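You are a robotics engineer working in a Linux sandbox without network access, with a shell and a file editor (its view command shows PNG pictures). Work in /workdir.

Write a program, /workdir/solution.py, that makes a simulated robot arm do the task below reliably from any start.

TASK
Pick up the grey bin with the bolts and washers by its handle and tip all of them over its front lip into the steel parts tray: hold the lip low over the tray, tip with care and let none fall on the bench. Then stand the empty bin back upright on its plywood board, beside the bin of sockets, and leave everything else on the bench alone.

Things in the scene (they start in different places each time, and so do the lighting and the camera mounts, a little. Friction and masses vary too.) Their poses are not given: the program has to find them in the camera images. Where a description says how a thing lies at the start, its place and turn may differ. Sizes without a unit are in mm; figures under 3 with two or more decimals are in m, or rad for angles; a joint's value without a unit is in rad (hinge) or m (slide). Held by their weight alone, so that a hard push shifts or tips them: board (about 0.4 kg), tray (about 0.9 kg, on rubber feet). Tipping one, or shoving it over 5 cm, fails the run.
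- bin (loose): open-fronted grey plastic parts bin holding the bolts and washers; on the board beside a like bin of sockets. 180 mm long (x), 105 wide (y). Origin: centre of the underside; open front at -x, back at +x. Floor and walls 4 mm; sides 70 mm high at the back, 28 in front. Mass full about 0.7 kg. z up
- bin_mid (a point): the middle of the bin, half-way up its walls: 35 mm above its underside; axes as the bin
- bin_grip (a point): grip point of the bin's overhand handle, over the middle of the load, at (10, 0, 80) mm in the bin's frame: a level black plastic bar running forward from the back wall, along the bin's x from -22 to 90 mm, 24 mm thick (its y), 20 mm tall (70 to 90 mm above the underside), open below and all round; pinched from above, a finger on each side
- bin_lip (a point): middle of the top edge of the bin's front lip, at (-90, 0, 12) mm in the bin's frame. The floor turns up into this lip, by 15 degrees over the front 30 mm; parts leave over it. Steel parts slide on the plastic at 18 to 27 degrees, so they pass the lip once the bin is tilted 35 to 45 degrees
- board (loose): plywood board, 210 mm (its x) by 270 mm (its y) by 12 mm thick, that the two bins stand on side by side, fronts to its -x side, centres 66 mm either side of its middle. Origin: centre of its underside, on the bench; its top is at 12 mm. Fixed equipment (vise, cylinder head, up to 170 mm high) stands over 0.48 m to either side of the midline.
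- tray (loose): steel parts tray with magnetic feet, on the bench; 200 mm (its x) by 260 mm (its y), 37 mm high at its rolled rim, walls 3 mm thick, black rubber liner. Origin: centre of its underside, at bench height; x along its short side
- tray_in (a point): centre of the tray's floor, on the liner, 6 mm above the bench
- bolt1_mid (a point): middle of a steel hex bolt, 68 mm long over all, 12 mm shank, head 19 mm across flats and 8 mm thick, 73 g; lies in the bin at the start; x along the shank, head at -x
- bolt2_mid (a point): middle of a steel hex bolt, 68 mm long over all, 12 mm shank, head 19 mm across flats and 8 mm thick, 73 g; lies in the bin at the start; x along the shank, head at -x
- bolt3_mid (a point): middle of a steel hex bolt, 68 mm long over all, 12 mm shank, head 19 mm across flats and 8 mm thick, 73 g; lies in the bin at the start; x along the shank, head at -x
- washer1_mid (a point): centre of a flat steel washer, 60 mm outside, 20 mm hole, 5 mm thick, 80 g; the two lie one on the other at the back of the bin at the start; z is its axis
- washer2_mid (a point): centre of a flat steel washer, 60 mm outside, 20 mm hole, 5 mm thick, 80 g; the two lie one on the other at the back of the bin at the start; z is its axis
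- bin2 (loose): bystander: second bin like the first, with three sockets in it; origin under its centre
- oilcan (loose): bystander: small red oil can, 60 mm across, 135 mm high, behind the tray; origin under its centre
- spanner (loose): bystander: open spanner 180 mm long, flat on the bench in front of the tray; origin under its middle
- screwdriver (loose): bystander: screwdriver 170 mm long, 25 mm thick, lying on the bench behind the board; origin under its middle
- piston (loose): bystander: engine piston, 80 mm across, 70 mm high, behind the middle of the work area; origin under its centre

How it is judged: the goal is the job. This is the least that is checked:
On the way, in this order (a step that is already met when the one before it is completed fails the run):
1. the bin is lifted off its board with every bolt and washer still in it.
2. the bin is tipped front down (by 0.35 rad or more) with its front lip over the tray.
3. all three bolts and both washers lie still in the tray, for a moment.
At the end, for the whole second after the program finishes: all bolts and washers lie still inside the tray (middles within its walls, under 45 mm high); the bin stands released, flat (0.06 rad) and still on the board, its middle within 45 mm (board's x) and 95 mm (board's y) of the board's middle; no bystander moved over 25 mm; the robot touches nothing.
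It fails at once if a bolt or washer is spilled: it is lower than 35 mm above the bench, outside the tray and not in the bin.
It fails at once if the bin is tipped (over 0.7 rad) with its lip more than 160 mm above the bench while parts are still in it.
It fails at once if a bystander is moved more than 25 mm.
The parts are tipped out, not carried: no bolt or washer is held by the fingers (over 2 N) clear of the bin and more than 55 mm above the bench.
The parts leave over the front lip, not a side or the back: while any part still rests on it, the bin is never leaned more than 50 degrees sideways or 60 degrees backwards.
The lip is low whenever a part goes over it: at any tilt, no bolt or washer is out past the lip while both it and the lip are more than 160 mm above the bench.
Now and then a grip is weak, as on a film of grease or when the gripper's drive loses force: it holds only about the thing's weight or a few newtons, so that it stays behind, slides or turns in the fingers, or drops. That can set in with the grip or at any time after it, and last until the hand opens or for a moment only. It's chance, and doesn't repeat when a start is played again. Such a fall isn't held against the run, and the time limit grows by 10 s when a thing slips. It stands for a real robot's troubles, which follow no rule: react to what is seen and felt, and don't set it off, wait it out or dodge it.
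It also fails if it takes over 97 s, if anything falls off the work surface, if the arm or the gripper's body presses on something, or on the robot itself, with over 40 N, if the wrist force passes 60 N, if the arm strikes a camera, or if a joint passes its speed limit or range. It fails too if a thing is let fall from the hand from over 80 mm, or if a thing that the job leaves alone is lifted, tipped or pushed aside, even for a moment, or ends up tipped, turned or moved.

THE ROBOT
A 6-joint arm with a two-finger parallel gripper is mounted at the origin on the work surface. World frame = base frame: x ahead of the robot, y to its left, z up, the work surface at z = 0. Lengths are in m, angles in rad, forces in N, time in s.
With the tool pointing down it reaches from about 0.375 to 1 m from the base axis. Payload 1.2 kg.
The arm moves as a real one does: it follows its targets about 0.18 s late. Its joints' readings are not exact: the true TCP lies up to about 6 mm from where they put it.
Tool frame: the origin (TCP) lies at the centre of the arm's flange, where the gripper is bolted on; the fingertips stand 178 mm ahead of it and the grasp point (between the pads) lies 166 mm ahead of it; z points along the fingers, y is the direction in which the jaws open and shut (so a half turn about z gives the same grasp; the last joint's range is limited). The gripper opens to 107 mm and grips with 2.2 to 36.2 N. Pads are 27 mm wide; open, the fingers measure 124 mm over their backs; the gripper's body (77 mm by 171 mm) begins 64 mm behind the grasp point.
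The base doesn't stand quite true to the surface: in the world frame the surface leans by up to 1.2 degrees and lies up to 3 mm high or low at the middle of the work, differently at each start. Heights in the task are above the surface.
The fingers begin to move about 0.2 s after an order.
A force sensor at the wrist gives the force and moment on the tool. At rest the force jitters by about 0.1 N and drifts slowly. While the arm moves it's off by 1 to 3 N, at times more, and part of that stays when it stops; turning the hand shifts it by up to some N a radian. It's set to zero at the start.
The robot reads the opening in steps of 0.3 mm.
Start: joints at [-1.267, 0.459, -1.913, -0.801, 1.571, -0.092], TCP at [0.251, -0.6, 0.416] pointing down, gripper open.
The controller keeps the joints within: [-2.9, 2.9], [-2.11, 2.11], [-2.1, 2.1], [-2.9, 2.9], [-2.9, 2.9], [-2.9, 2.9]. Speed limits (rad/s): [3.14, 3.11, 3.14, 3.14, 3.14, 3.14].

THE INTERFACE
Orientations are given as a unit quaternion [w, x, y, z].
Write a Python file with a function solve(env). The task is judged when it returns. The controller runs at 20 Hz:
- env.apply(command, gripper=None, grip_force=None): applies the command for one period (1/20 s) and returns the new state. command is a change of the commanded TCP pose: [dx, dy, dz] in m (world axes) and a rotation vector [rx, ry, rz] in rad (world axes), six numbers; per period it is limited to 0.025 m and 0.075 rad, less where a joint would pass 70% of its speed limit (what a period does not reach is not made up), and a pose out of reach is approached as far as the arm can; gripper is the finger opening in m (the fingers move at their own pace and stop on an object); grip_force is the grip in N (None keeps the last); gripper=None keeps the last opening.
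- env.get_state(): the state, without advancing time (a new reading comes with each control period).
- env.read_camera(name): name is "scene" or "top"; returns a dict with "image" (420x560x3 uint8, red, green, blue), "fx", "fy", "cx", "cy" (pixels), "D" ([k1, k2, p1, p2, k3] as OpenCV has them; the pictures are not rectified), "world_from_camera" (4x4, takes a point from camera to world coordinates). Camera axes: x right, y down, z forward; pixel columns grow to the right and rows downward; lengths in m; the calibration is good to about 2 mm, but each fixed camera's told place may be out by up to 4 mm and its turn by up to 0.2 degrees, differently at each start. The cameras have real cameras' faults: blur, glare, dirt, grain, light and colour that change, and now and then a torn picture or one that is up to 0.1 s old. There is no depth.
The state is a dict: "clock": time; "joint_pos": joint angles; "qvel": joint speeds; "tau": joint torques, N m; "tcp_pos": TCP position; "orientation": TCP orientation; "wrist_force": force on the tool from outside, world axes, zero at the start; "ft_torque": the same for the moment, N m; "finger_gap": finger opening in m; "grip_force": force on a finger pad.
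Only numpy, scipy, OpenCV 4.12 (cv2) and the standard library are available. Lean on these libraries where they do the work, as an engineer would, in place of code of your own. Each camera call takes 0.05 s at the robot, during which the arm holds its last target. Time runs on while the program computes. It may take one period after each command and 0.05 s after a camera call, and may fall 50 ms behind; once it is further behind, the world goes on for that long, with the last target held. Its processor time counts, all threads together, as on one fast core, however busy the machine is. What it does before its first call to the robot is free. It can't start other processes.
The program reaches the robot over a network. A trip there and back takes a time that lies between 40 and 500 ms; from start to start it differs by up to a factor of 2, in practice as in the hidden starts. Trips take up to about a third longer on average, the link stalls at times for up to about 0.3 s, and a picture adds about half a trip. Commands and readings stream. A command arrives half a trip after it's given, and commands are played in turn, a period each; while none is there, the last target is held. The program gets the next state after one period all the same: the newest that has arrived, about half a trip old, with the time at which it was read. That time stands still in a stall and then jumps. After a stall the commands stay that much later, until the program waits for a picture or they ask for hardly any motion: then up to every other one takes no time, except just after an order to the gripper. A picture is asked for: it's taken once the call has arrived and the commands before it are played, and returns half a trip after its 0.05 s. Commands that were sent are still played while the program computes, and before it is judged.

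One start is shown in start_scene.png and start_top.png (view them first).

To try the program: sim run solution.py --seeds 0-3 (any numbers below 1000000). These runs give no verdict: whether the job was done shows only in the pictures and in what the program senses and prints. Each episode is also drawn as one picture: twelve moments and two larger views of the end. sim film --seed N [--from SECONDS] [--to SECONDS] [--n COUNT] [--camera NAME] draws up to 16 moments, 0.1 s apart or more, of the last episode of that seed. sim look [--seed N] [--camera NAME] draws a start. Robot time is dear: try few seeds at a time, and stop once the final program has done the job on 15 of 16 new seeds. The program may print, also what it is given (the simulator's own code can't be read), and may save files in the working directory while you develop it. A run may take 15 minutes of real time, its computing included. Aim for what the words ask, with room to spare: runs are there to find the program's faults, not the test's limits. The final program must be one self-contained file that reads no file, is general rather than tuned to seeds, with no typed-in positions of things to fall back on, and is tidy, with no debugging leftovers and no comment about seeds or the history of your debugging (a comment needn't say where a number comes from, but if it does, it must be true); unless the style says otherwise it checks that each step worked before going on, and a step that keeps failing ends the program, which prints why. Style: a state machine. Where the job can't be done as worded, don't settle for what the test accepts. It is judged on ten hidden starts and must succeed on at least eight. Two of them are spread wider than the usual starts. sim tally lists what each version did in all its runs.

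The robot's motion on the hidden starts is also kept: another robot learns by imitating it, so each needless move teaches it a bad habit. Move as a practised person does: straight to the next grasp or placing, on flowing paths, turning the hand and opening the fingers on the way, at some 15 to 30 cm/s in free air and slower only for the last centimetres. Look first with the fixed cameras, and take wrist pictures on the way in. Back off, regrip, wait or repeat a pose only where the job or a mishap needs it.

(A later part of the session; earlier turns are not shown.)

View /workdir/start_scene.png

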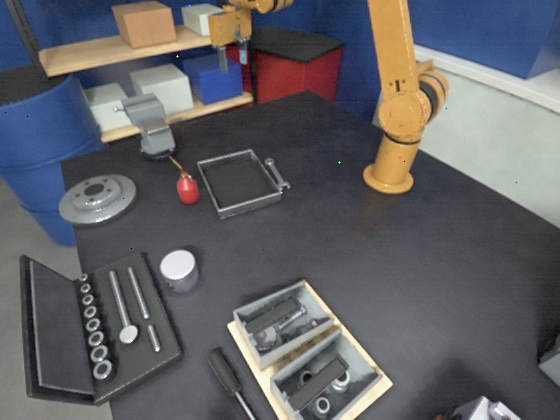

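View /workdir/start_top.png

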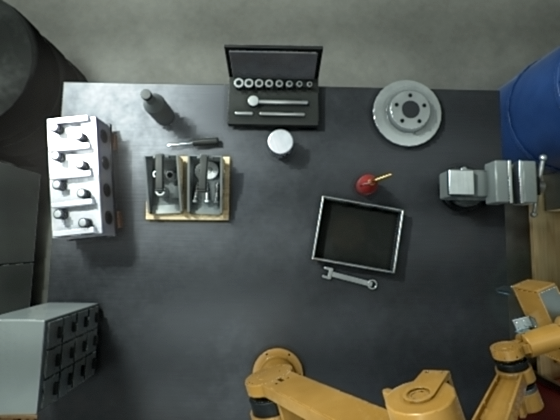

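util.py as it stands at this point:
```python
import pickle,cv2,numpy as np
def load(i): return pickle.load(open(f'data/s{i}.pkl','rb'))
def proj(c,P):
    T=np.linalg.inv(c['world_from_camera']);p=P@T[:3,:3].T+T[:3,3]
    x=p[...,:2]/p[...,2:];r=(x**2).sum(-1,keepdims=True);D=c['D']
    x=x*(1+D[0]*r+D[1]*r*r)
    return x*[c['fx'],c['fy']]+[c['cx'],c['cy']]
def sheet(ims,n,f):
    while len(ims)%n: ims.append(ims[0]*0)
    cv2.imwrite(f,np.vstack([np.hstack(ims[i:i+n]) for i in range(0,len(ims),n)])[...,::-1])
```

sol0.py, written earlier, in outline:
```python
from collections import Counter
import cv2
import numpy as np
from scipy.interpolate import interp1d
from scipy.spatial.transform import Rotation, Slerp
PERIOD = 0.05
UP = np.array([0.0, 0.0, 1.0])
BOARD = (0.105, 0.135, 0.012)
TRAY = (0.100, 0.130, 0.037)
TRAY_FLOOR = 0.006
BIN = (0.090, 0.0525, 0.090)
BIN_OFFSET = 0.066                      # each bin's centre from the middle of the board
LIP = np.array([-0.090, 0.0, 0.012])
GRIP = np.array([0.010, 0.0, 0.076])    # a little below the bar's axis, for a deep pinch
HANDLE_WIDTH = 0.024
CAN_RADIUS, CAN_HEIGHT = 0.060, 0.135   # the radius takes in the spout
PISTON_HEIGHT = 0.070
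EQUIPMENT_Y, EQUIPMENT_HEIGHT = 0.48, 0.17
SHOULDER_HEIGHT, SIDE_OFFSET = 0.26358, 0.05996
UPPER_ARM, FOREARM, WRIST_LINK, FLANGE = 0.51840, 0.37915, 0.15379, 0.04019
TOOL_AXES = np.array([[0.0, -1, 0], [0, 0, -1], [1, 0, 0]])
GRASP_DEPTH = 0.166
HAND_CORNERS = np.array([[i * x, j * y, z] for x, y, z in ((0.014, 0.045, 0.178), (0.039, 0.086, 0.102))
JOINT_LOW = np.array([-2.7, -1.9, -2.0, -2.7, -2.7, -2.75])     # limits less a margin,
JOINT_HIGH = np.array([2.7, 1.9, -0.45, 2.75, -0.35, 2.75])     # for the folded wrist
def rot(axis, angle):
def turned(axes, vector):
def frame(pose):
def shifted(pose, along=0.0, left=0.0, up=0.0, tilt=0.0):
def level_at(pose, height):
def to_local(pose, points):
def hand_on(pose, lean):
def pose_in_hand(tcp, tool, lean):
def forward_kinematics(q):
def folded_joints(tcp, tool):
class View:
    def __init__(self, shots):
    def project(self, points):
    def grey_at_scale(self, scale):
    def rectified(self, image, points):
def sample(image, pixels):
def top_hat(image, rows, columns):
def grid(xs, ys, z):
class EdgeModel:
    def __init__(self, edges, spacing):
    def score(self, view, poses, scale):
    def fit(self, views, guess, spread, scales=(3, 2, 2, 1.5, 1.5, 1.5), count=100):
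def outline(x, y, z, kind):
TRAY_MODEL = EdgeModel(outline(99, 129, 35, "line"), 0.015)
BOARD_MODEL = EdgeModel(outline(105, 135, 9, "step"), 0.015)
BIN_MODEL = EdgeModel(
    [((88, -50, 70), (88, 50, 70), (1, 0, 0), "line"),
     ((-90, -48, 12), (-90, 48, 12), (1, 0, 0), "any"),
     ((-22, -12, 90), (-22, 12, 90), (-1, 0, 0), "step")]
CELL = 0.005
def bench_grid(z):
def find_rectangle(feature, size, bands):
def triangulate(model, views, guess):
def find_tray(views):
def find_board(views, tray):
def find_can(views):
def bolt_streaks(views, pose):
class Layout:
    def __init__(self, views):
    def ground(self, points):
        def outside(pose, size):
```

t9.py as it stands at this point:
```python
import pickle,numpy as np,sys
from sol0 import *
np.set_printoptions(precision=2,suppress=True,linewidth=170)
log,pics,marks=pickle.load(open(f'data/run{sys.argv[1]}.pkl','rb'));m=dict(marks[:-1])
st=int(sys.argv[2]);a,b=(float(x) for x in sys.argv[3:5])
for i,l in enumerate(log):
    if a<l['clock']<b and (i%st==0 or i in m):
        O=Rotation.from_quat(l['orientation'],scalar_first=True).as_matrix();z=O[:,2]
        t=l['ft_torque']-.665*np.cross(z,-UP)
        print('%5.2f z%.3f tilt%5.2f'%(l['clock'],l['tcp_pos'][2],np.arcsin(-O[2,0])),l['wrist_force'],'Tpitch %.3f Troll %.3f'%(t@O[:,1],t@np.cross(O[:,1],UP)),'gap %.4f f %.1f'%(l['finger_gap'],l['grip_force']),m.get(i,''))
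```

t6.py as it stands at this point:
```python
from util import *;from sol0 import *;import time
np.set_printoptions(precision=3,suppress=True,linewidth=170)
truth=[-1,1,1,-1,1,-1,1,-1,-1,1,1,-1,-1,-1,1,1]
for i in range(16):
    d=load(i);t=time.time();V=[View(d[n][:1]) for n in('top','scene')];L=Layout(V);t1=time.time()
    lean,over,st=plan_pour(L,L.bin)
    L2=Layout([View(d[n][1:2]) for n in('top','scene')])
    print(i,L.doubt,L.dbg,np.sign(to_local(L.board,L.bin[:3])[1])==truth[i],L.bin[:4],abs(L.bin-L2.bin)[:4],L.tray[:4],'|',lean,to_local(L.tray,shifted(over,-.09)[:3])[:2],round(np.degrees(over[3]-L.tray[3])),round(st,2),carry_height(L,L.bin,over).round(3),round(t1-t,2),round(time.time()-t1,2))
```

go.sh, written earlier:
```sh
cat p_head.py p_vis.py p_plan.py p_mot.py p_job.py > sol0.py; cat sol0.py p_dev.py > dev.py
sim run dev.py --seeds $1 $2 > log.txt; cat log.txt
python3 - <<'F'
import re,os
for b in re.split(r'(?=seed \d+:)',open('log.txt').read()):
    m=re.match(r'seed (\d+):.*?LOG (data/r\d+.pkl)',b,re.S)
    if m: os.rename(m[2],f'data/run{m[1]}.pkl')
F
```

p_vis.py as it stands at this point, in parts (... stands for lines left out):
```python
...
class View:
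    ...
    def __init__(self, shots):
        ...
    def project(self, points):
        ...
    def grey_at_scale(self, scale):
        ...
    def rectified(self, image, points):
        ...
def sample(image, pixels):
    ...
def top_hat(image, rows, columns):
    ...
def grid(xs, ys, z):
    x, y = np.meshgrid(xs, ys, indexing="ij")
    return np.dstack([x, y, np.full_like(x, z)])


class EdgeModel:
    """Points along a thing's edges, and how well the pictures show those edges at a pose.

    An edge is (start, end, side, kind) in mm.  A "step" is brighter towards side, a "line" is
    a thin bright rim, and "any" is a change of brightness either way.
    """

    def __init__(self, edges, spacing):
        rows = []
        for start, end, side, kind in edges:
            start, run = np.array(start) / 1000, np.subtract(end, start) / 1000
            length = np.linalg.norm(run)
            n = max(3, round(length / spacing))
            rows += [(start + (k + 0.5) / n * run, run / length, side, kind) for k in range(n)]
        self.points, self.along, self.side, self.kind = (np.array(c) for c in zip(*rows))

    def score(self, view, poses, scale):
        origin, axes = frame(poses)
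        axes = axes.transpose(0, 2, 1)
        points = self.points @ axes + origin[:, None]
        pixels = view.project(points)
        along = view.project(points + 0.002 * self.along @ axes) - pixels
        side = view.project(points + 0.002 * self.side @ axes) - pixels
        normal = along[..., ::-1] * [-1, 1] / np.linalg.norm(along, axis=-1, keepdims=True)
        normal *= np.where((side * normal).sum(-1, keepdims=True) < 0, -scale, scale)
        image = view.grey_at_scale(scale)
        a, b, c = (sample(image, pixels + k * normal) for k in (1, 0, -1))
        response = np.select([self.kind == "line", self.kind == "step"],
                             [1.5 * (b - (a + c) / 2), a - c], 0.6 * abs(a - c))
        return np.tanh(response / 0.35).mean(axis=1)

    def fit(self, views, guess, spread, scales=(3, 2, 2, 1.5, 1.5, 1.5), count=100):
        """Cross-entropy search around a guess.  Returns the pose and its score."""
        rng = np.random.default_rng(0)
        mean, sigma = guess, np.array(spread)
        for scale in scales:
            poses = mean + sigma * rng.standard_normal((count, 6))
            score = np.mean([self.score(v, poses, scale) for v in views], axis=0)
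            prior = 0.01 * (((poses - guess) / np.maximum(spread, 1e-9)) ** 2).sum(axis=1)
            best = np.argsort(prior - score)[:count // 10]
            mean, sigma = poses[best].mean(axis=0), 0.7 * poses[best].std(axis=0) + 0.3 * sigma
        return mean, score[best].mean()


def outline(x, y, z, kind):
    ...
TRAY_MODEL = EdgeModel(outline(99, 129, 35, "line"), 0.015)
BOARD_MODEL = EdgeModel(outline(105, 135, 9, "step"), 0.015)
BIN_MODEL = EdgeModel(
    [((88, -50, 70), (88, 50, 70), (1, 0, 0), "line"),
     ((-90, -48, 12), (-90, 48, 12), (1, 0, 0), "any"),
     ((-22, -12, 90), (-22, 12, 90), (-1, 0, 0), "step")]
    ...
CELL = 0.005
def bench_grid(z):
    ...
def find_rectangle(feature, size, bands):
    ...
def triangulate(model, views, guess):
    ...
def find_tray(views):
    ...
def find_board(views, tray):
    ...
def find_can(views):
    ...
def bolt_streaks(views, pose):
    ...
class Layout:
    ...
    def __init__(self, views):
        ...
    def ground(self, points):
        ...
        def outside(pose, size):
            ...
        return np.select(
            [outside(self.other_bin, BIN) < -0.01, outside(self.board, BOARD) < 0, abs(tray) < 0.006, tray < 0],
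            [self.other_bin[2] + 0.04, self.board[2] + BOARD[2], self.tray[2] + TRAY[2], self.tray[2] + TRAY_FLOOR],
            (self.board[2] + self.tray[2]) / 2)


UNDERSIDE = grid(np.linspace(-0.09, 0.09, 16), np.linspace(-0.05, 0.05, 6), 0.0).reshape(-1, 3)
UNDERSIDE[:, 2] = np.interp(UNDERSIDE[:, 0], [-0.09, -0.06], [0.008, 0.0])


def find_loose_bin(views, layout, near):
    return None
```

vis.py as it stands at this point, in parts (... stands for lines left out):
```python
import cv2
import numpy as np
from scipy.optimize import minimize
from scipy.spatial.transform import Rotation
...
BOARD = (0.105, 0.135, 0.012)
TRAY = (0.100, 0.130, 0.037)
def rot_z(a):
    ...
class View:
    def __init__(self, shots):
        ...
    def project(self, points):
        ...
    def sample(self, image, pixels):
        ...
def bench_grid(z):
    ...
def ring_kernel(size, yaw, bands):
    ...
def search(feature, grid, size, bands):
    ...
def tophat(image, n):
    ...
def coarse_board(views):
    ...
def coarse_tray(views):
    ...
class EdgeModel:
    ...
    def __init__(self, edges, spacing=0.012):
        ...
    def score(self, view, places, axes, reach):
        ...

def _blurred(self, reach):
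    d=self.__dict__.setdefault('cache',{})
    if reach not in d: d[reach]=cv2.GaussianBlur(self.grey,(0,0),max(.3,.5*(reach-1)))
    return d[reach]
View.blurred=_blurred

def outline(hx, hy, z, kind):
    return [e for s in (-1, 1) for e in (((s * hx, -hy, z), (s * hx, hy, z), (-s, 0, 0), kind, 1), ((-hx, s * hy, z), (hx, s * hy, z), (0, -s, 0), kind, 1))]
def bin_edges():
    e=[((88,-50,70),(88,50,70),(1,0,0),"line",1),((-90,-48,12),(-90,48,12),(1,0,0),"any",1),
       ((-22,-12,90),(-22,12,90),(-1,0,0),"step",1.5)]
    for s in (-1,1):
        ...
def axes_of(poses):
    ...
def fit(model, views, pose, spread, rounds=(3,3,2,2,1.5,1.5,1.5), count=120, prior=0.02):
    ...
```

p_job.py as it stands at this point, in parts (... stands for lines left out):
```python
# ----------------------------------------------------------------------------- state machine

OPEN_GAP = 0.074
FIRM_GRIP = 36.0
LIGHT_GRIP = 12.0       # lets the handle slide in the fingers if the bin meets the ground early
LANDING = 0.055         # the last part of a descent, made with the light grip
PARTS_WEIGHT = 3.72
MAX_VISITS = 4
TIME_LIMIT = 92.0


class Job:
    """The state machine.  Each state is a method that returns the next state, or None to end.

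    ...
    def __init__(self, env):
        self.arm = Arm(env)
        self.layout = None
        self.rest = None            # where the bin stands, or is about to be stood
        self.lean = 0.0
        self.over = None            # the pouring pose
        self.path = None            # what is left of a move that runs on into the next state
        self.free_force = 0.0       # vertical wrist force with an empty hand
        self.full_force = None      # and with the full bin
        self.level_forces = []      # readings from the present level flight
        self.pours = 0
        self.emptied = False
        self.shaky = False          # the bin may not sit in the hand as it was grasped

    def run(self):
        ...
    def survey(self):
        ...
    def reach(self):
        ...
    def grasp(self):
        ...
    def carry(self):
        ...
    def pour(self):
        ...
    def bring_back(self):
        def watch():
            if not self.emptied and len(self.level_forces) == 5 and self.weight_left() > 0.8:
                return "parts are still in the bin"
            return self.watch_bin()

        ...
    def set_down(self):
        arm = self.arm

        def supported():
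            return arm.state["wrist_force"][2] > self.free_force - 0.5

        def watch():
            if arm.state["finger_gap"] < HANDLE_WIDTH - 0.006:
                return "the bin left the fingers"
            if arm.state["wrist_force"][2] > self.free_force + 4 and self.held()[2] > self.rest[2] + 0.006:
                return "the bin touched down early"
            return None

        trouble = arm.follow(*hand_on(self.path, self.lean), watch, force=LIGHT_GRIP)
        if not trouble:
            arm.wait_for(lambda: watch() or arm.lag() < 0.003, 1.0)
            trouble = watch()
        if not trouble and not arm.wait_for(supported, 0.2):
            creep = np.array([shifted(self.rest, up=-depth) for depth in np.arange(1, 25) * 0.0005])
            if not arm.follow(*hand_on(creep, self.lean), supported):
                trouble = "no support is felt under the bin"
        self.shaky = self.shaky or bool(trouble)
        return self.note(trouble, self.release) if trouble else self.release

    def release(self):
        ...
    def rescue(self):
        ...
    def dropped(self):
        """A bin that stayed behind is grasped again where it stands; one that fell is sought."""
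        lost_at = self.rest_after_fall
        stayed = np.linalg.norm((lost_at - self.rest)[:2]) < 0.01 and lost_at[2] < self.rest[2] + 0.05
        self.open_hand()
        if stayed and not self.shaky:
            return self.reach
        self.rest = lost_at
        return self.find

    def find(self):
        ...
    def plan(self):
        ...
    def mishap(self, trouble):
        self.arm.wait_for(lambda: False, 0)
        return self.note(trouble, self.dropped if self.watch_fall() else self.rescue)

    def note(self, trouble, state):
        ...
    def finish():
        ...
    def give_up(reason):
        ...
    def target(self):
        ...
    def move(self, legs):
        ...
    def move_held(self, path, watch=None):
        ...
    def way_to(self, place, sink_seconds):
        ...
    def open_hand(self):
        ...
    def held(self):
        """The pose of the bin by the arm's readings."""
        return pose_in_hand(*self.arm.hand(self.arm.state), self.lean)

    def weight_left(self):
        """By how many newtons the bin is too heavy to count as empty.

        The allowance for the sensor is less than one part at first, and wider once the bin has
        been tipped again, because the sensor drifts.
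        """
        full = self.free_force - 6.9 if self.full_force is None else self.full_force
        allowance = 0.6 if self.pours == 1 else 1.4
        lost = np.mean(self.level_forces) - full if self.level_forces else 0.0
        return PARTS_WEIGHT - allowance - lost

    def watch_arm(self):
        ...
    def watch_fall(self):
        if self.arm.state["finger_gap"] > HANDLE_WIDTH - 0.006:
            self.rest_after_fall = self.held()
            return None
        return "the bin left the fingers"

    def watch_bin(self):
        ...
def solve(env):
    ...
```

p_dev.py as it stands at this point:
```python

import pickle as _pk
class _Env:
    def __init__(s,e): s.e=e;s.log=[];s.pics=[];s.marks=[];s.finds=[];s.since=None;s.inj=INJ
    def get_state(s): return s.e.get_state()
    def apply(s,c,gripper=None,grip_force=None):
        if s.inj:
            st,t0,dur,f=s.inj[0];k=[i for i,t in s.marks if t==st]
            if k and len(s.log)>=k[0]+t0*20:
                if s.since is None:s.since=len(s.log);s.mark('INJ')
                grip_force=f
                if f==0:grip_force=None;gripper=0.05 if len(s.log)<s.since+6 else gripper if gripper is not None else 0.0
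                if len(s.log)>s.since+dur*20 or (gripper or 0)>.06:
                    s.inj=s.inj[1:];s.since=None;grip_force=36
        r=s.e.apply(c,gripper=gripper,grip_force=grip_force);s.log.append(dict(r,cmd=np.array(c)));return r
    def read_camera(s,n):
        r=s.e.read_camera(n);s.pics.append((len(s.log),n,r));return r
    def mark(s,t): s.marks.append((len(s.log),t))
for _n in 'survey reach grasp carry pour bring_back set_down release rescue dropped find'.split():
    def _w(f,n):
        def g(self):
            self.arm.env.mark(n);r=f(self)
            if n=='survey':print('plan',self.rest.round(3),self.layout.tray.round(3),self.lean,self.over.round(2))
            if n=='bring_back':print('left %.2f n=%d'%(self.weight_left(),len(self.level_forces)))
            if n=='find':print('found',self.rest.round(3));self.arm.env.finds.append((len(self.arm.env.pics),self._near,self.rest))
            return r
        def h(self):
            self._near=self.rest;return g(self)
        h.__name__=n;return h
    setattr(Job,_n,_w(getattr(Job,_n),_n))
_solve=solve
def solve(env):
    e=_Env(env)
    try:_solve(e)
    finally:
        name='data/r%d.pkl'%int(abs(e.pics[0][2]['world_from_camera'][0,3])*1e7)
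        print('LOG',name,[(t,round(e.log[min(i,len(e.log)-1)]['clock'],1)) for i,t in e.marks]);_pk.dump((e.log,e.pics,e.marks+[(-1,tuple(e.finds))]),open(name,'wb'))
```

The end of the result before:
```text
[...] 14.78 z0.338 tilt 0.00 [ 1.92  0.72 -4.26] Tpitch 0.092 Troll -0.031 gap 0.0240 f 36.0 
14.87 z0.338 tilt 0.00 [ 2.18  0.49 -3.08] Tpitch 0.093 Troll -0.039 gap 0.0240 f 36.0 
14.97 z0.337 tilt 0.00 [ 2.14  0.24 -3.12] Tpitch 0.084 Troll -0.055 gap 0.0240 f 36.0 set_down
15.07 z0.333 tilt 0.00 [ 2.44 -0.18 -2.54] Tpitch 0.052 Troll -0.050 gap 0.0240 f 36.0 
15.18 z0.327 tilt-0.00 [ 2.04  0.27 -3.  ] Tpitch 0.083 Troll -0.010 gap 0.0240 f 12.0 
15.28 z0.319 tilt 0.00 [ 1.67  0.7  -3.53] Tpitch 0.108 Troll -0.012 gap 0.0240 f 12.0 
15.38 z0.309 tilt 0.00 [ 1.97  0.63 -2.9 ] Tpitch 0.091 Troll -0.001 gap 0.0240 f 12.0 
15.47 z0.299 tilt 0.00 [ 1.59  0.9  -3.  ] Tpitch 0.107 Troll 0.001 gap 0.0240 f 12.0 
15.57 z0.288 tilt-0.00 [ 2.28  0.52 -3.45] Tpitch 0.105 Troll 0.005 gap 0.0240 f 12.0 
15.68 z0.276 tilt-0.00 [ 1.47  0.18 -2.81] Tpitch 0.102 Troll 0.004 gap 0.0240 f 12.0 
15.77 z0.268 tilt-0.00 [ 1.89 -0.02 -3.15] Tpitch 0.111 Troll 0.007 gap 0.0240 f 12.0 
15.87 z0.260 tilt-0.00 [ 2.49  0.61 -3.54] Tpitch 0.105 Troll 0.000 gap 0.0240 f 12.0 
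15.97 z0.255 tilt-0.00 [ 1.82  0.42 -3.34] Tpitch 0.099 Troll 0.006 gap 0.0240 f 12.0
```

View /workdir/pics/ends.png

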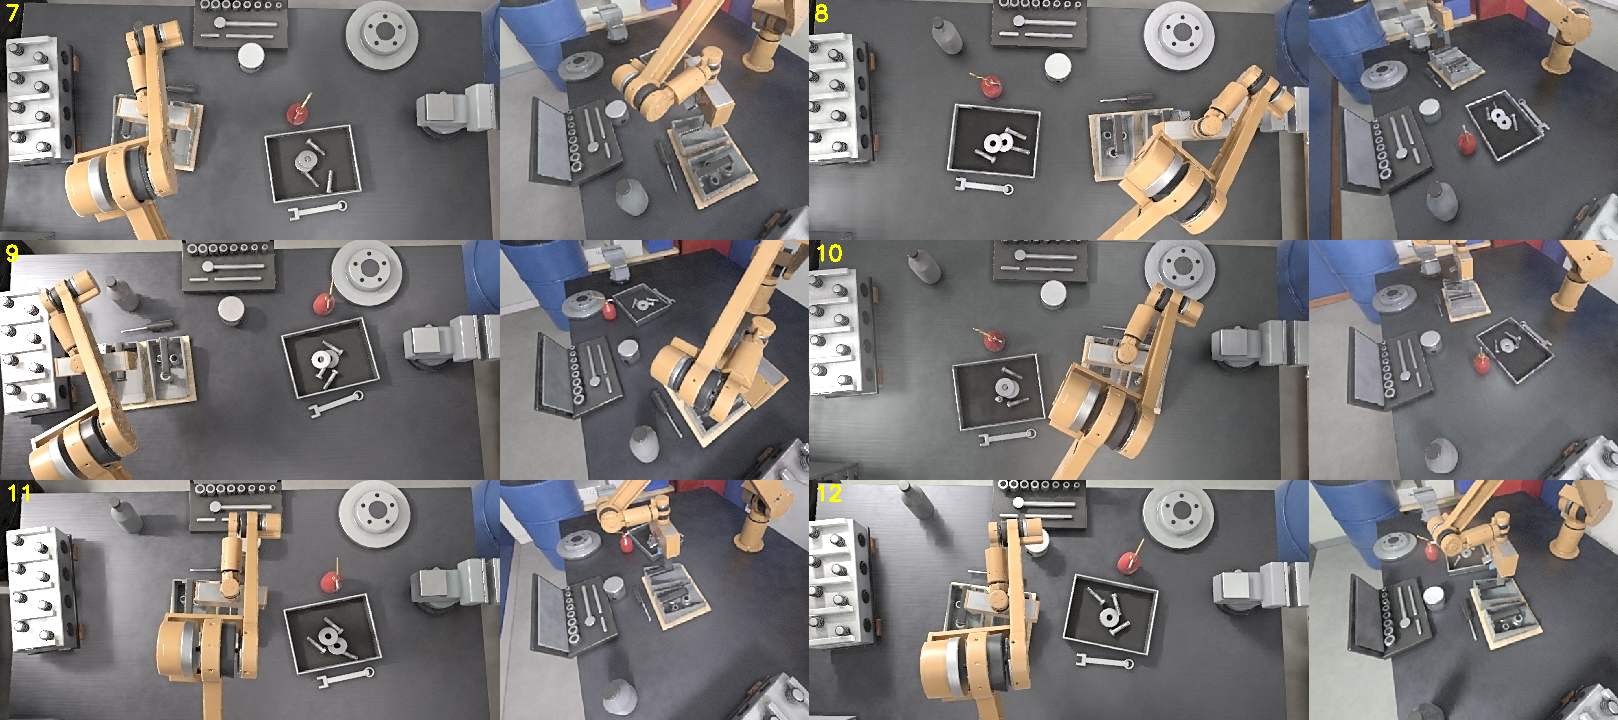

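```bash
cd /workdir; python3 - <<'E'
def sub(f,*pairs):
    s=open(f).read()
    for a,b in pairs:
        assert a in s,(f,a); s=s.replace(a,b)
    open(f,'w').write(s)
sub('p_vis.py',('''def find_loose_bin(views, layout, near):
    return None
''','''def find_loose_bin(views, layout, near):
    """The pose of a bin that was dropped or put down near a pose, or None if none is seen."""
    def grounded(poses):
        """Poses lowered until they touch; their z says how much higher to leave them."""
        poses, slack = poses.copy(), abs(poses[:, 2])
        poses[:, 2] = 0
        origin, axes = frame(poses)
        points = UNDERSIDE @ axes.transpose(0, 2, 1) + origin[:, None]
        poses[:, 2] = (layout.ground(points) - points[..., 2]).max(axis=1) + slack
        return poses, (points[..., 2] + poses[:, 2:3] - layout.ground(points)).mean(axis=1)

    def merit(trials, scale):
        poses, air = grounded(trials)
        return np.mean([BIN_MODEL.score(view, poses, scale) for view in views], axis=0) - 2 * air

    rng = np.random.default_rng(0)
    trials = level_at(near, 0) + [0.04, 0.04, 0.003, 0.2, 0.15, 0.07] * rng.standard_normal((5000, 6))
    trials[::2, 4:] = 0
    starts = trials[np.argsort(-merit(trials, 3))[:12]]
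    fits = [cross_entropy(merit, start, [0.008, 0.006, 0.003, 0.06, 0.06, 0.04]) for start in starts]
    pose, score = max(fits, key=lambda fit: fit[1])
    print([round(float(f[1]),2) for f in fits])
    return grounded(pose[None])[0][0] if score > 0.12 else None
'''))
s=open('p_vis.py').read()
a=s.index('    def fit(self');b=s.index('def outline')
s=s[:a]+'''    def fit(self, views, guess, spread):
        """The best pose near a guess, and its score."""
        return cross_entropy(lambda poses, scale: np.mean([self.score(v, poses, scale) for v in views], axis=0),
                             guess, spread)


def cross_entropy(merit, guess, spread, count=100):
    """Maximise merit(poses, scale) near a guess, from coarse to fine.  Returns pose and merit."""
    rng = np.random.default_rng(0)
    mean, sigma = guess, np.array(spread)
    for scale in (3, 2, 2, 1.5, 1.5, 1.5):
        poses = mean + sigma * rng.standard_normal((count, 6))
        score = merit(poses, scale)
        prior = 0.01 * (((poses - guess) / np.maximum(spread, 1e-9)) ** 2).sum(axis=1)
        best = np.argsort(prior - score)[:count // 10]
        mean, sigma = poses[best].mean(axis=0), 0.7 * poses[best].std(axis=0) + 0.3 * sigma
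    return mean, score[best].mean()


'''+s[b:]
open('p_vis.py','w').write(s)
sub('p_job.py',("0.6 if self.pours == 1 else 1.4","0.8 if self.pours == 1 else 1.4"),
("The allowance for the sensor is less than one part at first, and wider once the bin has\n        been tipped again, because the sensor drifts.","The allowance for the sensor's error is about one part's weight, and wider once the bin\n        has been tipped again, because the sensor drifts."),
("self.weight_left() > 0.8","self.weight_left() > 0.7"),
("np.arange(1, 25) * 0.0005","np.arange(1, 60) * 0.00025"),("supported, 0.2","supported, 0.25"),
("        self.arm.wait_for(lambda: False, 0)\n",""),
("        self.lean = 0.0\n","        self.last_held = None       # its pose when it was last felt in the fingers\n        self.lean = 0.0\n"),
("self.rest_after_fall","self.last_held"))
sub('p_dev.py',("grip_force=f\n","grip_force=abs(f)\n"),(";s.log.append(dict(r,cmd=np.array(c)));return r",""";s.log.append(dict(r,cmd=np.array(c)))
        if s.since is not None and s.inj[0][3]<0:s.spoof=len(s.log)+10
        if len(s.log)<s.spoof and r['finger_gap']<.026:r=dict(r,grip_force=36.)
        return r"""),("s.since=None;s.inj=INJ","s.since=None;s.spoof=0;s.inj=INJ"))
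E
INJ="[('carry',0,9,-2.5),('pour',0.8,9,-3)]" bash go.sh 3-4 --film
```

```text
seed 3: ran (29.02 s, 1.23 s of it while the program computed)
  peaks (forces smoothed over 0.04 s; joint_speed as a share of its limit): {'wrist_N': 24.22, 'joint_speed': 0.54}
  printed:
    plan [0.544 0.207 0.012 0.031 0.    0.   ] [ 0.407 -0.133 -0.002 -0.168  0.     0.   ] 0.0 [ 0.46 -0.04  0.04  1.01  0.    0.  ]
    7.7 s: the bin left the fingers; next: dropped
    11.4 s: the bin left the fingers; next: dropped
    left -1.15 n=17
    22.5 s: the bin touched down early; next: release
    [0.25, 0.25, 0.26, 0.25, 0.25, 0.25, 0.26, 0.25, 0.26, 0.24, 0.25, 0.25]
    done: the parts are tipped out and the bin is back on its board
    found [0.534 0.204 0.012 0.024 0.002 0.001]
    LOG data/r3704785.pkl [('survey', 0.9), ('reach', 0.9), ('grasp', 6.3), ('carry', 6.9), ('INJ', 6.9), ('dropped', 7.8), ('reach', 8.4), ('grasp', 9.9), ('carry', 10.6), ('dropped', 11.4), ('reach', 12.0), ('grasp', 13.5), ('carry', 14.2), ('pour', 16.5), ('INJ', 17.3), ('bring_back', 19.6), ('set_down', 21.8), ('release', 22.6), ('find', 23.1)]
seed 4: ran (45.29 s, 3.36 s of it while the program computed)
  peaks (forces smoothed over 0.04 s; joint_speed as a share of its limit): {'wrist_N': 31.6, 'joint_speed': 0.52}
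  printed:
    plan [ 0.512 -0.075  0.013 -0.177  0.     0.   ] [ 0.496  0.301  0.002 -0.164  0.     0.   ] 0.0 [ 0.53  0.2   0.04 -1.08  0.    0.  ]
    8.0 s: the bin left the fingers; next: dropped
    left -0.53 n=15
    19.2 s: the bin touched down early; next: release
    [0.28, 0.3, 0.28, 0.29, 0.22, 0.29, 0.29, 0.2, 0.2, 0.29, 0.29, 0.21]
    found [ 0.5   -0.07   0.028 -0.195 -0.028  0.016]
    left -1.05 n=5
    29.5 s: the bin touched down early; next: release
    [0.28, 0.26, 0.28, 0.2, 0.27, 0.26, 0.2, 0.28, 0.28, 0.28, 0.29, 0.18]
    found [ 0.506 -0.071  0.031 -0.191 -0.045  0.036]
    left 2.92 n=0
    38.7 s: the bin touched down early; next: release
    [0.27, 0.25, 0.27, 0.2, 0.26, 0.2, 0.25, 0.27, 0.26, 0.28, 0.19, 0.27]
    found [ 0.507 -0.071  0.031 -0.19  -0.046  0.031]
    stopped: 'reach' keeps failing
    LOG data/r3879914.pkl [('survey', 1.1), ('reach', 1.1), ('grasp', 6.3), ('carry', 7.0), ('INJ', 7.0), ('dropped', 8.0), ('reach', 8.7), ('grasp', 10.2), ('carry', 10.8), ('pour', 13.2), ('INJ', 14.0), ('bring_back', 16.4), ('set_down', 18.4), ('release', 19.2), ('find', 19.8), ('reach', 24.4), ('grasp', 27.0), ('bring_back', 27.7), ('set_down', 28.8), ('release', 29.6), ('find', 30.1), ('reach', 34.8), ('grasp', 37.3), ('bring_back', 38.2), ('set_down', 38.2), ('release', 38.8), ('find', 39.3)]
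seed 3 drawn, picture: /workdir/pics/film_35_3.png
seed 4 drawn, picture: /workdir/pics/film_35_4.png
2 run
```

```bash
cd /workdir; cat > t12.py <<'E'
import pickle,sys,time
from util import sheet
from sol0 import *
np.set_printoptions(precision=3,suppress=True,linewidth=170)
def draw(v,img,p,w=130,size=400):
    o,A=frame(p);cx=v.project(o+[0,0,.03]);k=size/w
    M=np.array([[k,0,size/2-k*cx[0]],[0,k,size/2-k*cx[1]]])
    im=cv2.warpAffine(img,M,(size,size),flags=cv2.INTER_CUBIC)
    for q in v.project(BIN_MODEL.points@A.T+o)*k+M[:,2]:cv2.circle(im,tuple(int(round(a)) for a in q),1,(255,0,0),-1)
    return im
ims=[]
for f in sys.argv[1:]:
    log,pics,marks=pickle.load(open(f,'rb'));P=[p[2] for p in pics]
    views=lambda k:[View(P[k-4:k:2]),View(P[k-3:k:2])]
    L=Layout(views(4))
    for k,near,_ in marks[-1][1]:
        V=views(k);t=time.time();p=find_loose_bin(V,L,near);print(f,'near',near,'->',p,'home',L.bin[:4],round(time.time()-t,2))
        if p is None:p=near
        ims+=[draw(v,P[k-2+j]['image'],p) for j,v in enumerate(V)]
sheet(ims,4,'pics/a.png')
E
mkdir -p drops; cp data/run3.pkl drops/a3.pkl; cp data/run4.pkl drops/a4.pkl; python3 t12.py drops/*; python3 t9.py 3 1 10.3 11.6; python3 t9.py 4 3 13.5 20
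```

View /workdir/pics/a.png

```text
[0.25, 0.25, 0.26, 0.25, 0.25, 0.25, 0.26, 0.25, 0.26, 0.24, 0.25, 0.25]
drops/a3.pkl near [0.544 0.207 0.012 0.031 0.    0.   ] -> [0.534 0.204 0.012 0.024 0.002 0.001] home [0.544 0.207 0.012 0.031] 0.94
[0.28, 0.3, 0.28, 0.29, 0.22, 0.29, 0.29, 0.2, 0.2, 0.29, 0.29, 0.21]
drops/a4.pkl near [ 0.512 -0.075  0.013 -0.177  0.     0.   ] -> [ 0.5   -0.07   0.028 -0.195 -0.028  0.016] home [ 0.512 -0.075  0.013 -0.177] 0.94
[0.28, 0.26, 0.28, 0.2, 0.27, 0.26, 0.2, 0.28, 0.28, 0.28, 0.29, 0.18]
drops/a4.pkl near [ 0.512 -0.075  0.013 -0.177  0.     0.   ] -> [ 0.506 -0.071  0.031 -0.191 -0.045  0.036] home [ 0.512 -0.075  0.013 -0.177] 0.9
[0.27, 0.25, 0.27, 0.2, 0.26, 0.2, 0.25, 0.27, 0.26, 0.28, 0.19, 0.27]
drops/a4.pkl near [ 0.512 -0.075  0.013 -0.177  0.     0.   ] -> [ 0.507 -0.071  0.031 -0.19  -0.046  0.031] home [ 0.512 -0.075  0.013 -0.177] 0.95
10.34 z0.255 tilt 0.00 [-0.33 -1.49 -0.23] Tpitch 0.025 Troll -0.009 gap 0.0546 f 0.0 
10.38 z0.255 tilt 0.00 [-0.35 -1.46 -0.11] Tpitch 0.030 Troll -0.014 gap 0.0463 f 0.0 
10.43 z0.254 tilt 0.00 [-0.4 -1.4 -0.2] Tpitch 0.014 Troll -0.013 gap 0.0358 f 0.0 
10.48 z0.254 tilt 0.00 [-0.44 -1.47 -0.18] Tpitch 0.016 Troll -0.008 gap 0.0254 f 0.0 
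10.53 z0.254 tilt 0.00 [ 0.23 -3.35  1.7 ] Tpitch -0.056 Troll -0.156 gap 0.0240 f 36.0 
10.59 z0.254 tilt 0.00 [ 0.2  -3.42  1.84] Tpitch -0.068 Troll -0.155 gap 0.0240 f 36.0 carry
10.64 z0.254 tilt 0.00 [ 0.17 -3.48  1.77] Tpitch -0.065 Troll -0.146 gap 0.0240 f 36.0 
10.69 z0.254 tilt 0.00 [ 0.38 -3.46  2.62] Tpitch -0.096 Troll -0.110 gap 0.0240 f 34.1 
10.74 z0.254 tilt 0.00 [ 0.38 -3.51  2.58] Tpitch -0.083 Troll -0.136 gap 0.0240 f 30.4 
10.78 z0.254 tilt 0.00 [ 0.32 -3.54  2.6 ] Tpitch -0.088 Troll -0.137 gap 0.0240 f 30.1 
10.84 z0.254 tilt 0.00 [ 1.72 -3.02  1.13] Tpitch -0.338 Troll -0.068 gap 0.0240 f 30.0 
10.89 z0.255 tilt 0.00 [ 0.16 -1.65 -3.55] Tpitch -0.057 Troll 0.073 gap 0.0240 f 30.0 
10.94 z0.256 tilt-0.00 [-0.05 -1.76 -3.28] Tpitch -0.023 Troll 0.092 gap 0.0240 f 30.0 
10.99 z0.259 tilt-0.00 [-0.01 -2.04 -3.36] Tpitch 0.012 Troll 0.030 gap 0.0240 f 30.0 
11.04 z0.263 tilt-0.00 [-0.48 -1.83 -3.12] Tpitch 0.024 Troll -0.033 gap 0.0237 f 30.0 
11.09 z0.267 tilt-0.00 [-0.42 -1.86 -3.56] Tpitch 0.029 Troll -0.067 gap 0.0237 f 30.0 
11.14 z0.273 tilt-0.00 [-0.17 -1.87 -3.51] Tpitch 0.015 Troll -0.100 gap 0.0233 f 29.9 
11.19 z0.280 tilt-0.00 [-0.07 -0.99 -0.54] Tpitch 0.015 Troll -0.017 gap 0.0097 f 0.0 
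11.24 z0.286 tilt-0.00 [-0.68 -0.94 -0.27] Tpitch 0.015 Troll -0.004 gap 0.0035 f 0.0 
11.29 z0.293 tilt 0.00 [-0.67 -1.38 -0.57] Tpitch 0.022 Troll -0.006 gap 0.0010 f 0.0 
11.34 z0.299 tilt 0.00 [-0.35 -1.5  -0.1 ] Tpitch 0.021 Troll -0.002 gap 0.0003 f 0.0 
11.39 z0.306 tilt 0.00 [-0.2  -1.39 -0.29] Tpitch 0.017 Troll -0.008 gap 0.0003 f 0.0 
11.44 z0.312 tilt 0.00 [-0.54 -1.05  0.05] Tpitch 0.005 Troll -0.001 gap 0.0003 f 0.0 dropped
11.49 z0.317 tilt 0.00 [-0.64 -1.3   0.05] Tpitch 0.016 Troll 0.009 gap 0.0003 f 0.0 
11.54 z0.321 tilt 0.00 [-0.53 -1.18  0.26] Tpitch 0.022 Troll -0.006 gap 0.0003 f 0.0 
11.59 z0.324 tilt 0.00 [-0.32 -1.34  0.06] Tpitch 0.030 Troll -0.003 gap 0.0003 f 0.0 
13.55 z0.306 tilt 0.31 [ 3.    2.47 -6.69] Tpitch 0.521 Troll 0.084 gap 0.0240 f 36.0 
13.70 z0.304 tilt 0.35 [ 2.77  2.97 -6.91] Tpitch 0.595 Troll 0.081 gap 0.0240 f 36.0 
13.85 z0.303 tilt 0.38 [ 3.12  2.5  -6.87] Tpitch 0.582 Troll 0.099 gap 0.0240 f 36.0 
14.00 z0.303 tilt 0.42 [ 2.96  2.62 -5.97] Tpitch 0.553 Troll 0.085 gap 0.0240 f 36.0 INJ
14.15 z0.302 tilt 0.47 [ 3.5   2.62 -6.08] Tpitch 0.472 Troll 0.072 gap 0.0240 f 3.0 
14.29 z0.301 tilt 0.52 [ 2.37  2.78 -6.74] Tpitch 0.659 Troll 0.026 gap 0.0240 f 3.0 
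14.45 z0.299 tilt 0.57 [ 2.97  2.26 -5.72] Tpitch 0.625 Troll 0.070 gap 0.0240 f 3.0 
14.60 z0.297 tilt 0.63 [ 2.64  2.37 -6.15] Tpitch 0.646 Troll 0.066 gap 0.0240 f 3.0 
14.74 z0.294 tilt 0.68 [ 2.66  2.53 -6.45] Tpitch 0.703 Troll 0.062 gap 0.0240 f 3.0 
14.90 z0.290 tilt 0.73 [ 3.2   2.75 -6.78] Tpitch 0.714 Troll 0.050 gap 0.0240 f 3.0 
15.05 z0.285 tilt 0.79 [ 2.93  2.42 -5.57] Tpitch 0.642 Troll 0.020 gap 0.0240 f 3.0 
15.21 z0.281 tilt 0.83 [ 2.89  2.41 -5.21] Tpitch 0.619 Troll -0.053 gap 0.0240 f 3.0 
15.35 z0.276 tilt 0.87 [ 3.15  2.21 -3.91] Tpitch 0.497 Troll 0.055 gap 0.0240 f 3.0 
15.50 z0.273 tilt 0.91 [ 2.75  2.81 -3.5 ] Tpitch 0.461 Troll 0.040 gap 0.0240 f 3.0 
15.65 z0.269 tilt 0.93 [ 2.78  3.1  -3.73] Tpitch 0.536 Troll 0.033 gap 0.0240 f 3.0 
15.80 z0.267 tilt 0.95 [ 2.43  3.47 -3.76] Tpitch 0.560 Troll 0.032 gap 0.0240 f 3.0 
15.95 z0.269 tilt 0.96 [ 2.77  2.81 -4.34] Tpitch 0.467 Troll 0.033 gap 0.0240 f 3.0 
16.10 z0.277 tilt 0.96 [ 2.63  2.9  -3.86] Tpitch 0.465 Troll 0.039 gap 0.0240 f 3.0 
16.25 z0.286 tilt 0.96 [ 2.29  2.83 -3.52] Tpitch 0.434 Troll 0.042 gap 0.0240 f 3.0 
16.36 z0.291 tilt 0.96 [ 2.66  3.02 -3.64] Tpitch 0.430 Troll 0.023 gap 0.0240 f 3.0 bring_back
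16.40 z0.292 tilt 0.96 [ 2.77  2.88 -3.37] Tpitch 0.433 Troll 0.032 gap 0.0240 f 3.0 
16.54 z0.295 tilt 0.96 [ 2.86  2.88 -3.48] Tpitch 0.441 Troll 0.041 gap 0.0240 f 3.0 
16.69 z0.297 tilt 0.94 [ 2.83  3.12 -3.91] Tpitch 0.482 Troll 0.039 gap 0.0240 f 3.0 
16.85 z0.308 tilt 0.87 [ 2.34  3.81 -3.39] Tpitch 0.431 Troll 0.056 gap 0.0240 f 3.0 
16.99 z0.323 tilt 0.75 [ 2.67  3.33 -3.11] Tpitch 0.384 Troll 0.060 gap 0.0240 f 3.0 
17.15 z0.340 tilt 0.58 [ 2.61  3.33 -2.78] Tpitch 0.300 Troll 0.071 gap 0.0240 f 3.0 
17.30 z0.349 tilt 0.41 [ 2.42  3.16 -2.64] Tpitch 0.203 Troll 0.078 gap 0.0240 f 3.0 
17.45 z0.350 tilt 0.25 [ 3.1   2.36 -3.76] Tpitch 0.137 Troll 0.140 gap 0.0240 f 3.0 
17.60 z0.348 tilt 0.12 [ 3.63  2.82 -2.88] Tpitch 0.058 Troll 0.172 gap 0.0240 f 3.0 
17.75 z0.343 tilt 0.04 [ 4.43  2.73 -2.53] Tpitch 0.038 Troll 0.172 gap 0.0240 f 3.0 
17.90 z0.341 tilt 0.01 [ 2.3   4.26 -3.77] Tpitch 0.012 Troll 0.140 gap 0.0240 f 3.0 
18.05 z0.341 tilt 0.00 [ 2.61  2.57 -2.14] Tpitch -0.015 Troll 0.119 gap 0.0240 f 3.0 
18.20 z0.342 tilt 0.00 [ 2.36  2.28 -2.91] Tpitch -0.034 Troll 0.083 gap 0.0240 f 3.0 
18.35 z0.341 tilt 0.00 [ 1.49  1.59 -3.41] Tpitch -0.051 Troll 0.038 gap 0.0240 f 3.0 
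18.45 z0.339 tilt 0.00 [ 1.05  2.37 -2.06] Tpitch -0.054 Troll 0.023 gap 0.0240 f 3.0 set_down
18.50 z0.337 tilt 0.00 [ 1.34  2.48 -2.49] Tpitch -0.048 Troll 0.006 gap 0.0240 f 3.0 
18.66 z0.326 tilt 0.00 [ 1.09  2.88 -2.49] Tpitch -0.030 Troll 0.037 gap 0.0240 f 3.0 
18.80 z0.311 tilt 0.00 [ 1.33  2.64 -2.94] Tpitch -0.055 Troll 0.105 gap 0.0240 f 3.0 
18.96 z0.293 tilt-0.00 [ 1.51  2.81 -2.7 ] Tpitch -0.044 Troll 0.119 gap 0.0240 f 3.0 
19.10 z0.279 tilt-0.00 [ 1.62  3.11 -2.35] Tpitch -0.012 Troll 0.100 gap 0.0240 f 3.0 
19.25 z0.267 tilt-0.00 [1.32 3.77 6.25] Tpitch 0.020 Troll 0.231 gap 0.0240 f 3.0 release
19.40 z0.262 tilt-0.00 [ 2.39  3.88 27.78] Tpitch -0.310 Troll 0.163 gap 0.0240 f 36.0 
19.55 z0.261 tilt-0.00 [-2.51  4.14 13.42] Tpitch 0.487 Troll 0.161 gap 0.0240 f 1.9 
19.70 z0.255 tilt 0.00 [ 1.42  2.76 -0.24] Tpitch 0.002 Troll 0.121 gap 0.0484 f 0.0 
19.75 z0.255 tilt 0.00 [ 1.47  3.1  -0.09] Tpitch 0.001 Troll 0.110 gap 0.0585 f 0.0 find
19.85 z0.254 tilt-0.00 [1.51 3.02 0.01] Tpitch -0.019 Troll 0.111 gap 0.0720 f 0.0
```

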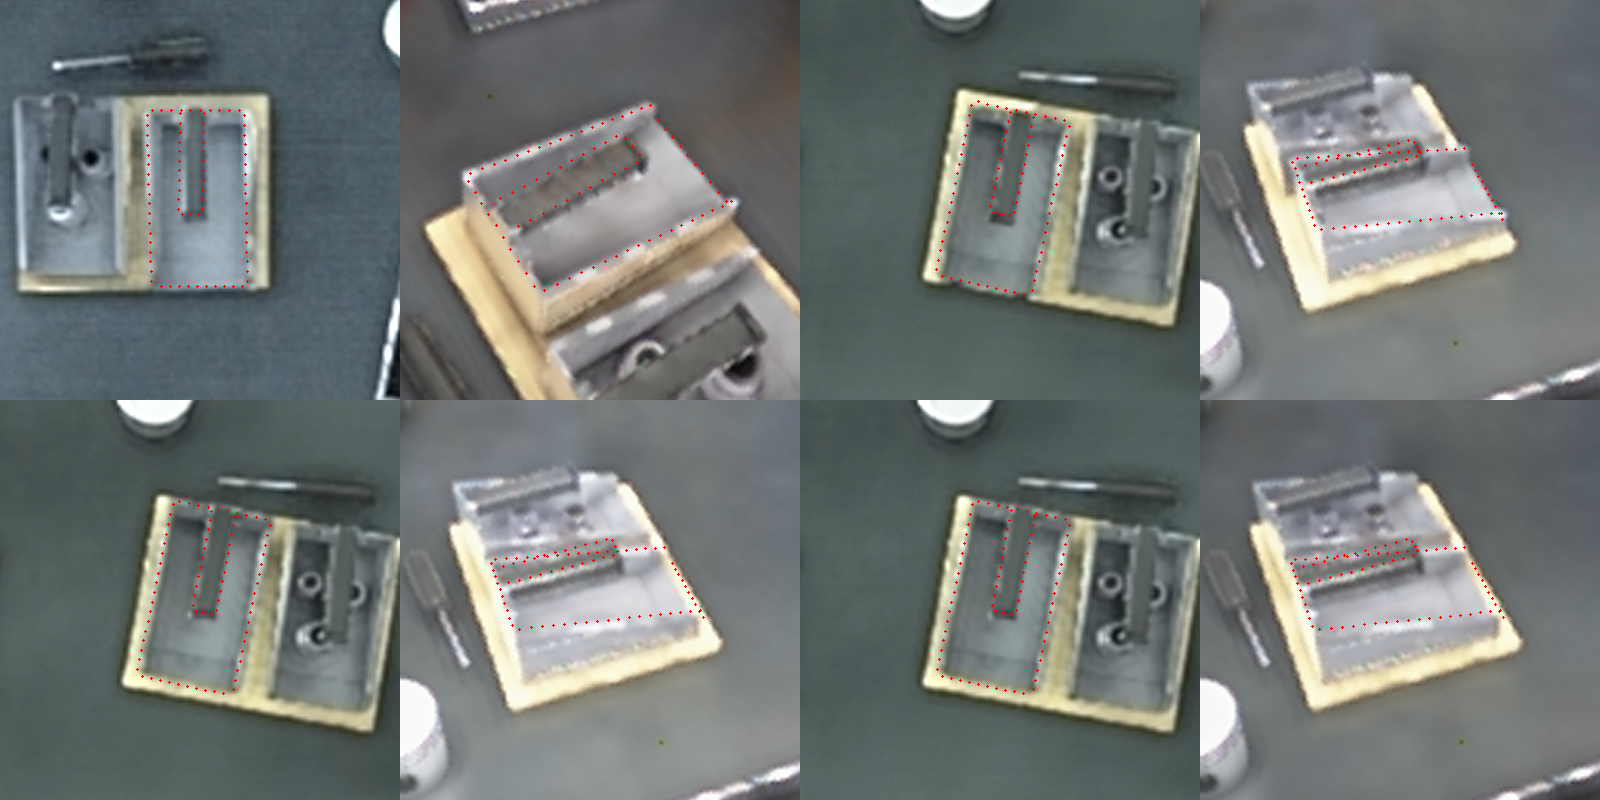

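```bash
cd /workdir; python3 - <<'E'
def sub(f,*pairs):
    s=open(f).read()
    for a,b in pairs:
        assert a in s,(f,a); s=s.replace(a,b)
    open(f,'w').write(s)
sub('p_vis.py',
('''(start, end, side, kind) in mm.  A "step" is brighter towards side, a "line" is
    a thin bright rim, and "any" is a change of brightness either way.''',
'''(start, end, outward, kind, foot) in mm.  Its kind is "light" or "dark" for a thing
    that is so against its surroundings, "any" for either, or "line" for a thin bright rim.  With
    a foot, it tops a wall whose outline lies at that height when the wall faces the camera.'''),
("for start, end, side, kind in edges:","for start, end, outward, kind, foot in edges:"),
('''            rows += [(start + (k + 0.5) / n * run, run / length, side, kind) for k in range(n)]
        self.points, self.along, self.side, self.kind =''','''            for point in start + np.outer((np.arange(n) + 0.5) / n, run):
                fall = 0.0 if foot is None else point[2] - foot / 1000
                rows.append((point, run / length, outward, kind, fall))
        self.points, self.along, self.outward, self.kind, self.fall ='''),
('''        pixels = view.project(points)
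        along''','''        outward = self.outward @ axes
        facing = (outward * (view.place - points)).sum(axis=-1) > 0
        points -= (facing * self.fall)[..., None] * axes[:, None, 2]
        pixels = view.project(points)
        along'''),
("0.002 * self.side @ axes","0.002 * outward"),
('''        a, b, c = (sample(image, pixels + k * normal) for k in (1, 0, -1))
        response = np.select([self.kind == "line", self.kind == "step"],
                             [1.5 * (b - (a + c) / 2), a - c], 0.6 * abs(a - c))''',
'''        outer, on, inner = (sample(image, pixels + k * normal) for k in (1, 0, -1))
        step = inner - outer
        response = np.select([self.kind == "line", self.kind == "light", self.kind == "dark"],
                             [1.5 * (on - (inner + outer) / 2), step, -step], 0.6 * abs(step))'''))
s=open('p_vis.py').read()
a=s.index('def outline');b=s.index('CELL = ')
s=s[:a]+'''def outline(x, y, z, kind, foot=None):
    return ([((s * x, -y, z), (s * x, y, z), (s, 0, 0), kind, foot) for s in (-1, 1)]
            + [((-x, s * y, z), (x, s * y, z), (0, s, 0), kind, foot) for s in (-1, 1)])


TRAY_MODEL = EdgeModel(outline(99, 129, 35, "line"), 0.015)
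BOARD_MODEL = EdgeModel(outline(105, 135, 12, "light", foot=0), 0.015)
BIN_MODEL = EdgeModel(
    [((88, -50, 70), (88, 50, 70), (1, 0, 0), "line", None),                # back wall
     ((90, -52, 70), (90, 52, 70), (1, 0, 0), "any", 0),
     ((-90, -48, 12), (-90, 48, 12), (-1, 0, 0), "any", None),              # lip
     ((-24, -12, 90), (-24, 12, 90), (-1, 0, 0), "dark", 70)]               # end of the handle
    + [edge for s in (-1, 1) for edge in (
        ((88, s * 50.5, 70), (-90, s * 50.5, 28), (0, s, 0), "line", None),     # side walls
        ((88, s * 52.5, 70), (-60, s * 52.5, 35), (0, s, 0), "any", 0),
        ((-22, s * 12, 90), (85, s * 12, 90), (0, s, 0), "dark", 70))], 0.012)  # sides of the handle

'''+s[b:]
a=s.index('def find_loose_bin')
s=s[:a]+'''HALVES = [UNDERSIDE @ [np.cos(a), np.sin(a), 0] > -0.015 for a in np.arange(8) * np.pi / 4]
HEAP = 0.02             # poured parts may prop a bin this far above the tray's floor


def find_loose_bin(views, layout, near):
    """The pose of a bin that was dropped or put down near a pose, or None if none is seen."""
    def grounded(trials):
        """Poses lowered to the ground plus their trial z, and how far each is from standing firm."""
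        poses = trials * [1, 1, 0, 1, 1, 1]
        origin, axes = frame(poses)
        points = UNDERSIDE @ axes.transpose(0, 2, 1) + origin[:, None]
        ground = layout.ground(points)
        poses[:, 2] = (ground - points[..., 2]).max(axis=1) + abs(trials[:, 2])
        gaps = points[..., 2] + poses[:, 2:3] - ground
        gaps = np.where(ground == layout.tray[2] + TRAY_FLOOR, np.maximum(gaps - HEAP, 0.15 * gaps), gaps)
        return poses, np.mean([gaps[:, half].min(axis=1) for half in HALVES], axis=0)

    def merit(trials, scale):
        poses, wobble = grounded(trials)
        return np.mean([BIN_MODEL.score(view, poses, scale) for view in views], axis=0) - 12 * wobble

    rng = np.random.default_rng(0)
    trials = level_at(near, 0) + [0.04, 0.04, 0, 0.2, 0.15, 0.07] * rng.standard_normal((5000, 6))
    trials[::3, 4:] = 0
    starts = trials[np.argsort(-merit(trials, 3))[:12]]
    fits = [cross_entropy(merit, start, [0.008, 0.006, 0.003, 0.06, 0.05, 0.03]) for start in starts]
    pose, score = max(fits, key=lambda fit: fit[1])
    print([round(float(f[1]),2) for f in fits])
    return grounded(pose[None])[0][0] if score > 0.12 else None


'''
s=s.replace("[0.008, 0.0])\n\n\nHALVES","[0.008, 0.0])\nHALVES")
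open('p_vis.py','w').write(s)
sub('p_job.py',("MAX_VISITS = 4","MAX_VISITS = 6"))
s=open('t6.py').read().replace("L.dbg,","").replace("[:1]","[:2]")
open('t6.py','w').write(s)
E
cat p_head.py p_vis.py p_plan.py p_mot.py p_job.py > sol0.py; python3 t12.py drops/*; python3 t6.py
```

```text
[0.36, 0.36, 0.36, 0.37, 0.36, 0.37, 0.34, 0.35, 0.37, 0.35, 0.36, 0.36]
drops/a3.pkl near [0.544 0.207 0.012 0.031 0.    0.   ] -> [ 0.533  0.204  0.012  0.034  0.002 -0.002] home [0.544 0.208 0.012 0.03 ] 0.82
[0.33, 0.32, 0.31, 0.31, 0.33, 0.29, 0.33, 0.33, 0.28, 0.33, 0.3, 0.32]
drops/a4.pkl near [ 0.512 -0.075  0.013 -0.177  0.     0.   ] -> [ 0.498 -0.072  0.024 -0.186 -0.04   0.005] home [ 0.512 -0.076  0.016 -0.174] 0.79
[0.28, 0.27, 0.28, 0.29, 0.26, 0.29, 0.28, 0.27, 0.26, 0.28, 0.28, 0.28]
drops/a4.pkl near [ 0.512 -0.075  0.013 -0.177  0.     0.   ] -> [ 0.509 -0.075  0.02  -0.2   -0.017 -0.002] home [ 0.512 -0.076  0.016 -0.174] 0.78
[0.28, 0.29, 0.29, 0.3, 0.27, 0.3, 0.28, 0.3, 0.28, 0.28, 0.27, 0.3]
drops/a4.pkl near [ 0.512 -0.075  0.013 -0.177  0.     0.   ] -> [ 0.509 -0.075  0.02  -0.194 -0.02  -0.006] home [ 0.512 -0.076  0.016 -0.174] 0.81
0 None True [ 0.493 -0.376  0.013 -0.188] [0. 0. 0. 0.] [0.558 0.21  0.003 0.115] | 0.0 [-0.   -0.04] -82 0.01 0.131 0.2 0.22
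1 None True [0.523 0.356 0.014 0.17 ] [0. 0. 0. 0.] [ 0.429 -0.18   0.001 -0.042] | 0.12 [ 0.   -0.04] -98 0.0 0.132 0.2 0.22
2 None True [ 0.5   -0.176  0.01  -0.16 ] [0. 0. 0. 0.] [ 0.543  0.271  0.001 -0.22 ] | 0.0 [ 0.   -0.02] -38 0.0 0.096 0.22 0.24
3 None True [0.544 0.208 0.012 0.03 ] [0.    0.    0.    0.001] [ 0.407 -0.133 -0.002 -0.168] | 0.0 [0.   0.02] 68 0.0 0.098 0.22 0.24
4 None True [ 0.512 -0.076  0.016 -0.174] [0.    0.    0.    0.001] [ 0.496  0.301  0.002 -0.164] | 0.0 [-0.   -0.02] -53 0.0 0.102 0.22 0.23
5 None True [ 0.592 -0.293  0.013 -0.088] [0. 0. 0. 0.] [0.44  0.115 0.001 0.07 ] | 0.12 [ 0.   -0.04] -75 0.0 0.131 0.22 0.24
6 None True [ 0.536 -0.08   0.012 -0.091] [0.    0.    0.    0.001] [ 0.586  0.254 -0.    -0.084] | 0.0 [-0.   -0.02] -60 0.0 0.098 0.22 0.23
7 None True [ 0.52   0.218  0.014 -0.137] [0. 0. 0. 0.] [ 0.44  -0.198 -0.     0.158] | 0.0 [ 0.   -0.02] -82 0.0 0.165 0.21 0.23
8 None True [ 0.51  -0.351  0.01   0.085] [0. 0. 0. 0.] [ 0.498  0.155 -0.001 -0.064] | 0.0 [-0.    0.02] 82 0.0 0.128 0.21 0.23
9 None True [0.535 0.355 0.013 0.075] [0.    0.    0.    0.002] [ 0.577 -0.279  0.     0.208] | 0.12 [-0.    0.02] 38 0.0 0.131 0.22 0.23
10 None True [ 0.521 -0.173  0.012 -0.14 ] [0. 0. 0. 0.] [0.443 0.15  0.001 0.169] | 0.0 [ 0.   -0.04] -82 0.0 0.098 0.21 0.23
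11 None True [ 0.529  0.042  0.011 -0.071] [0.    0.    0.    0.001] [ 0.462 -0.265 -0.001  0.192] | 0.0 [-0.    0.02] 38 0.0 0.097 0.22 0.24
12 None True [ 0.498  0.117  0.013 -0.16 ] [0. 0. 0. 0.] [ 0.524 -0.193  0.001 -0.195] | 0.0 [ 0.   -0.02] -82 0.0 0.099 0.21 0.23
13 None True [ 0.488 -0.369  0.013  0.195] [0. 0. 0. 0.] [0.431 0.294 0.004 0.05 ] | 0.0 [ 0.   -0.04] -68 0.0 0.131 0.21 0.23
14 None True [0.528 0.353 0.012 0.235] [0.    0.    0.    0.001] [ 0.566 -0.201 -0.001 -0.145] | 0.12 [ 0.   -0.02] -82 0.0 0.13 0.21 0.22
15 None True [ 0.559 -0.108  0.011 -0.015] [0.    0.    0.    0.001] [ 0.531  0.291  0.001 -0.213] | 0.0 [ 0.   -0.02] -53 0.0 0.097 0.21 0.23
```

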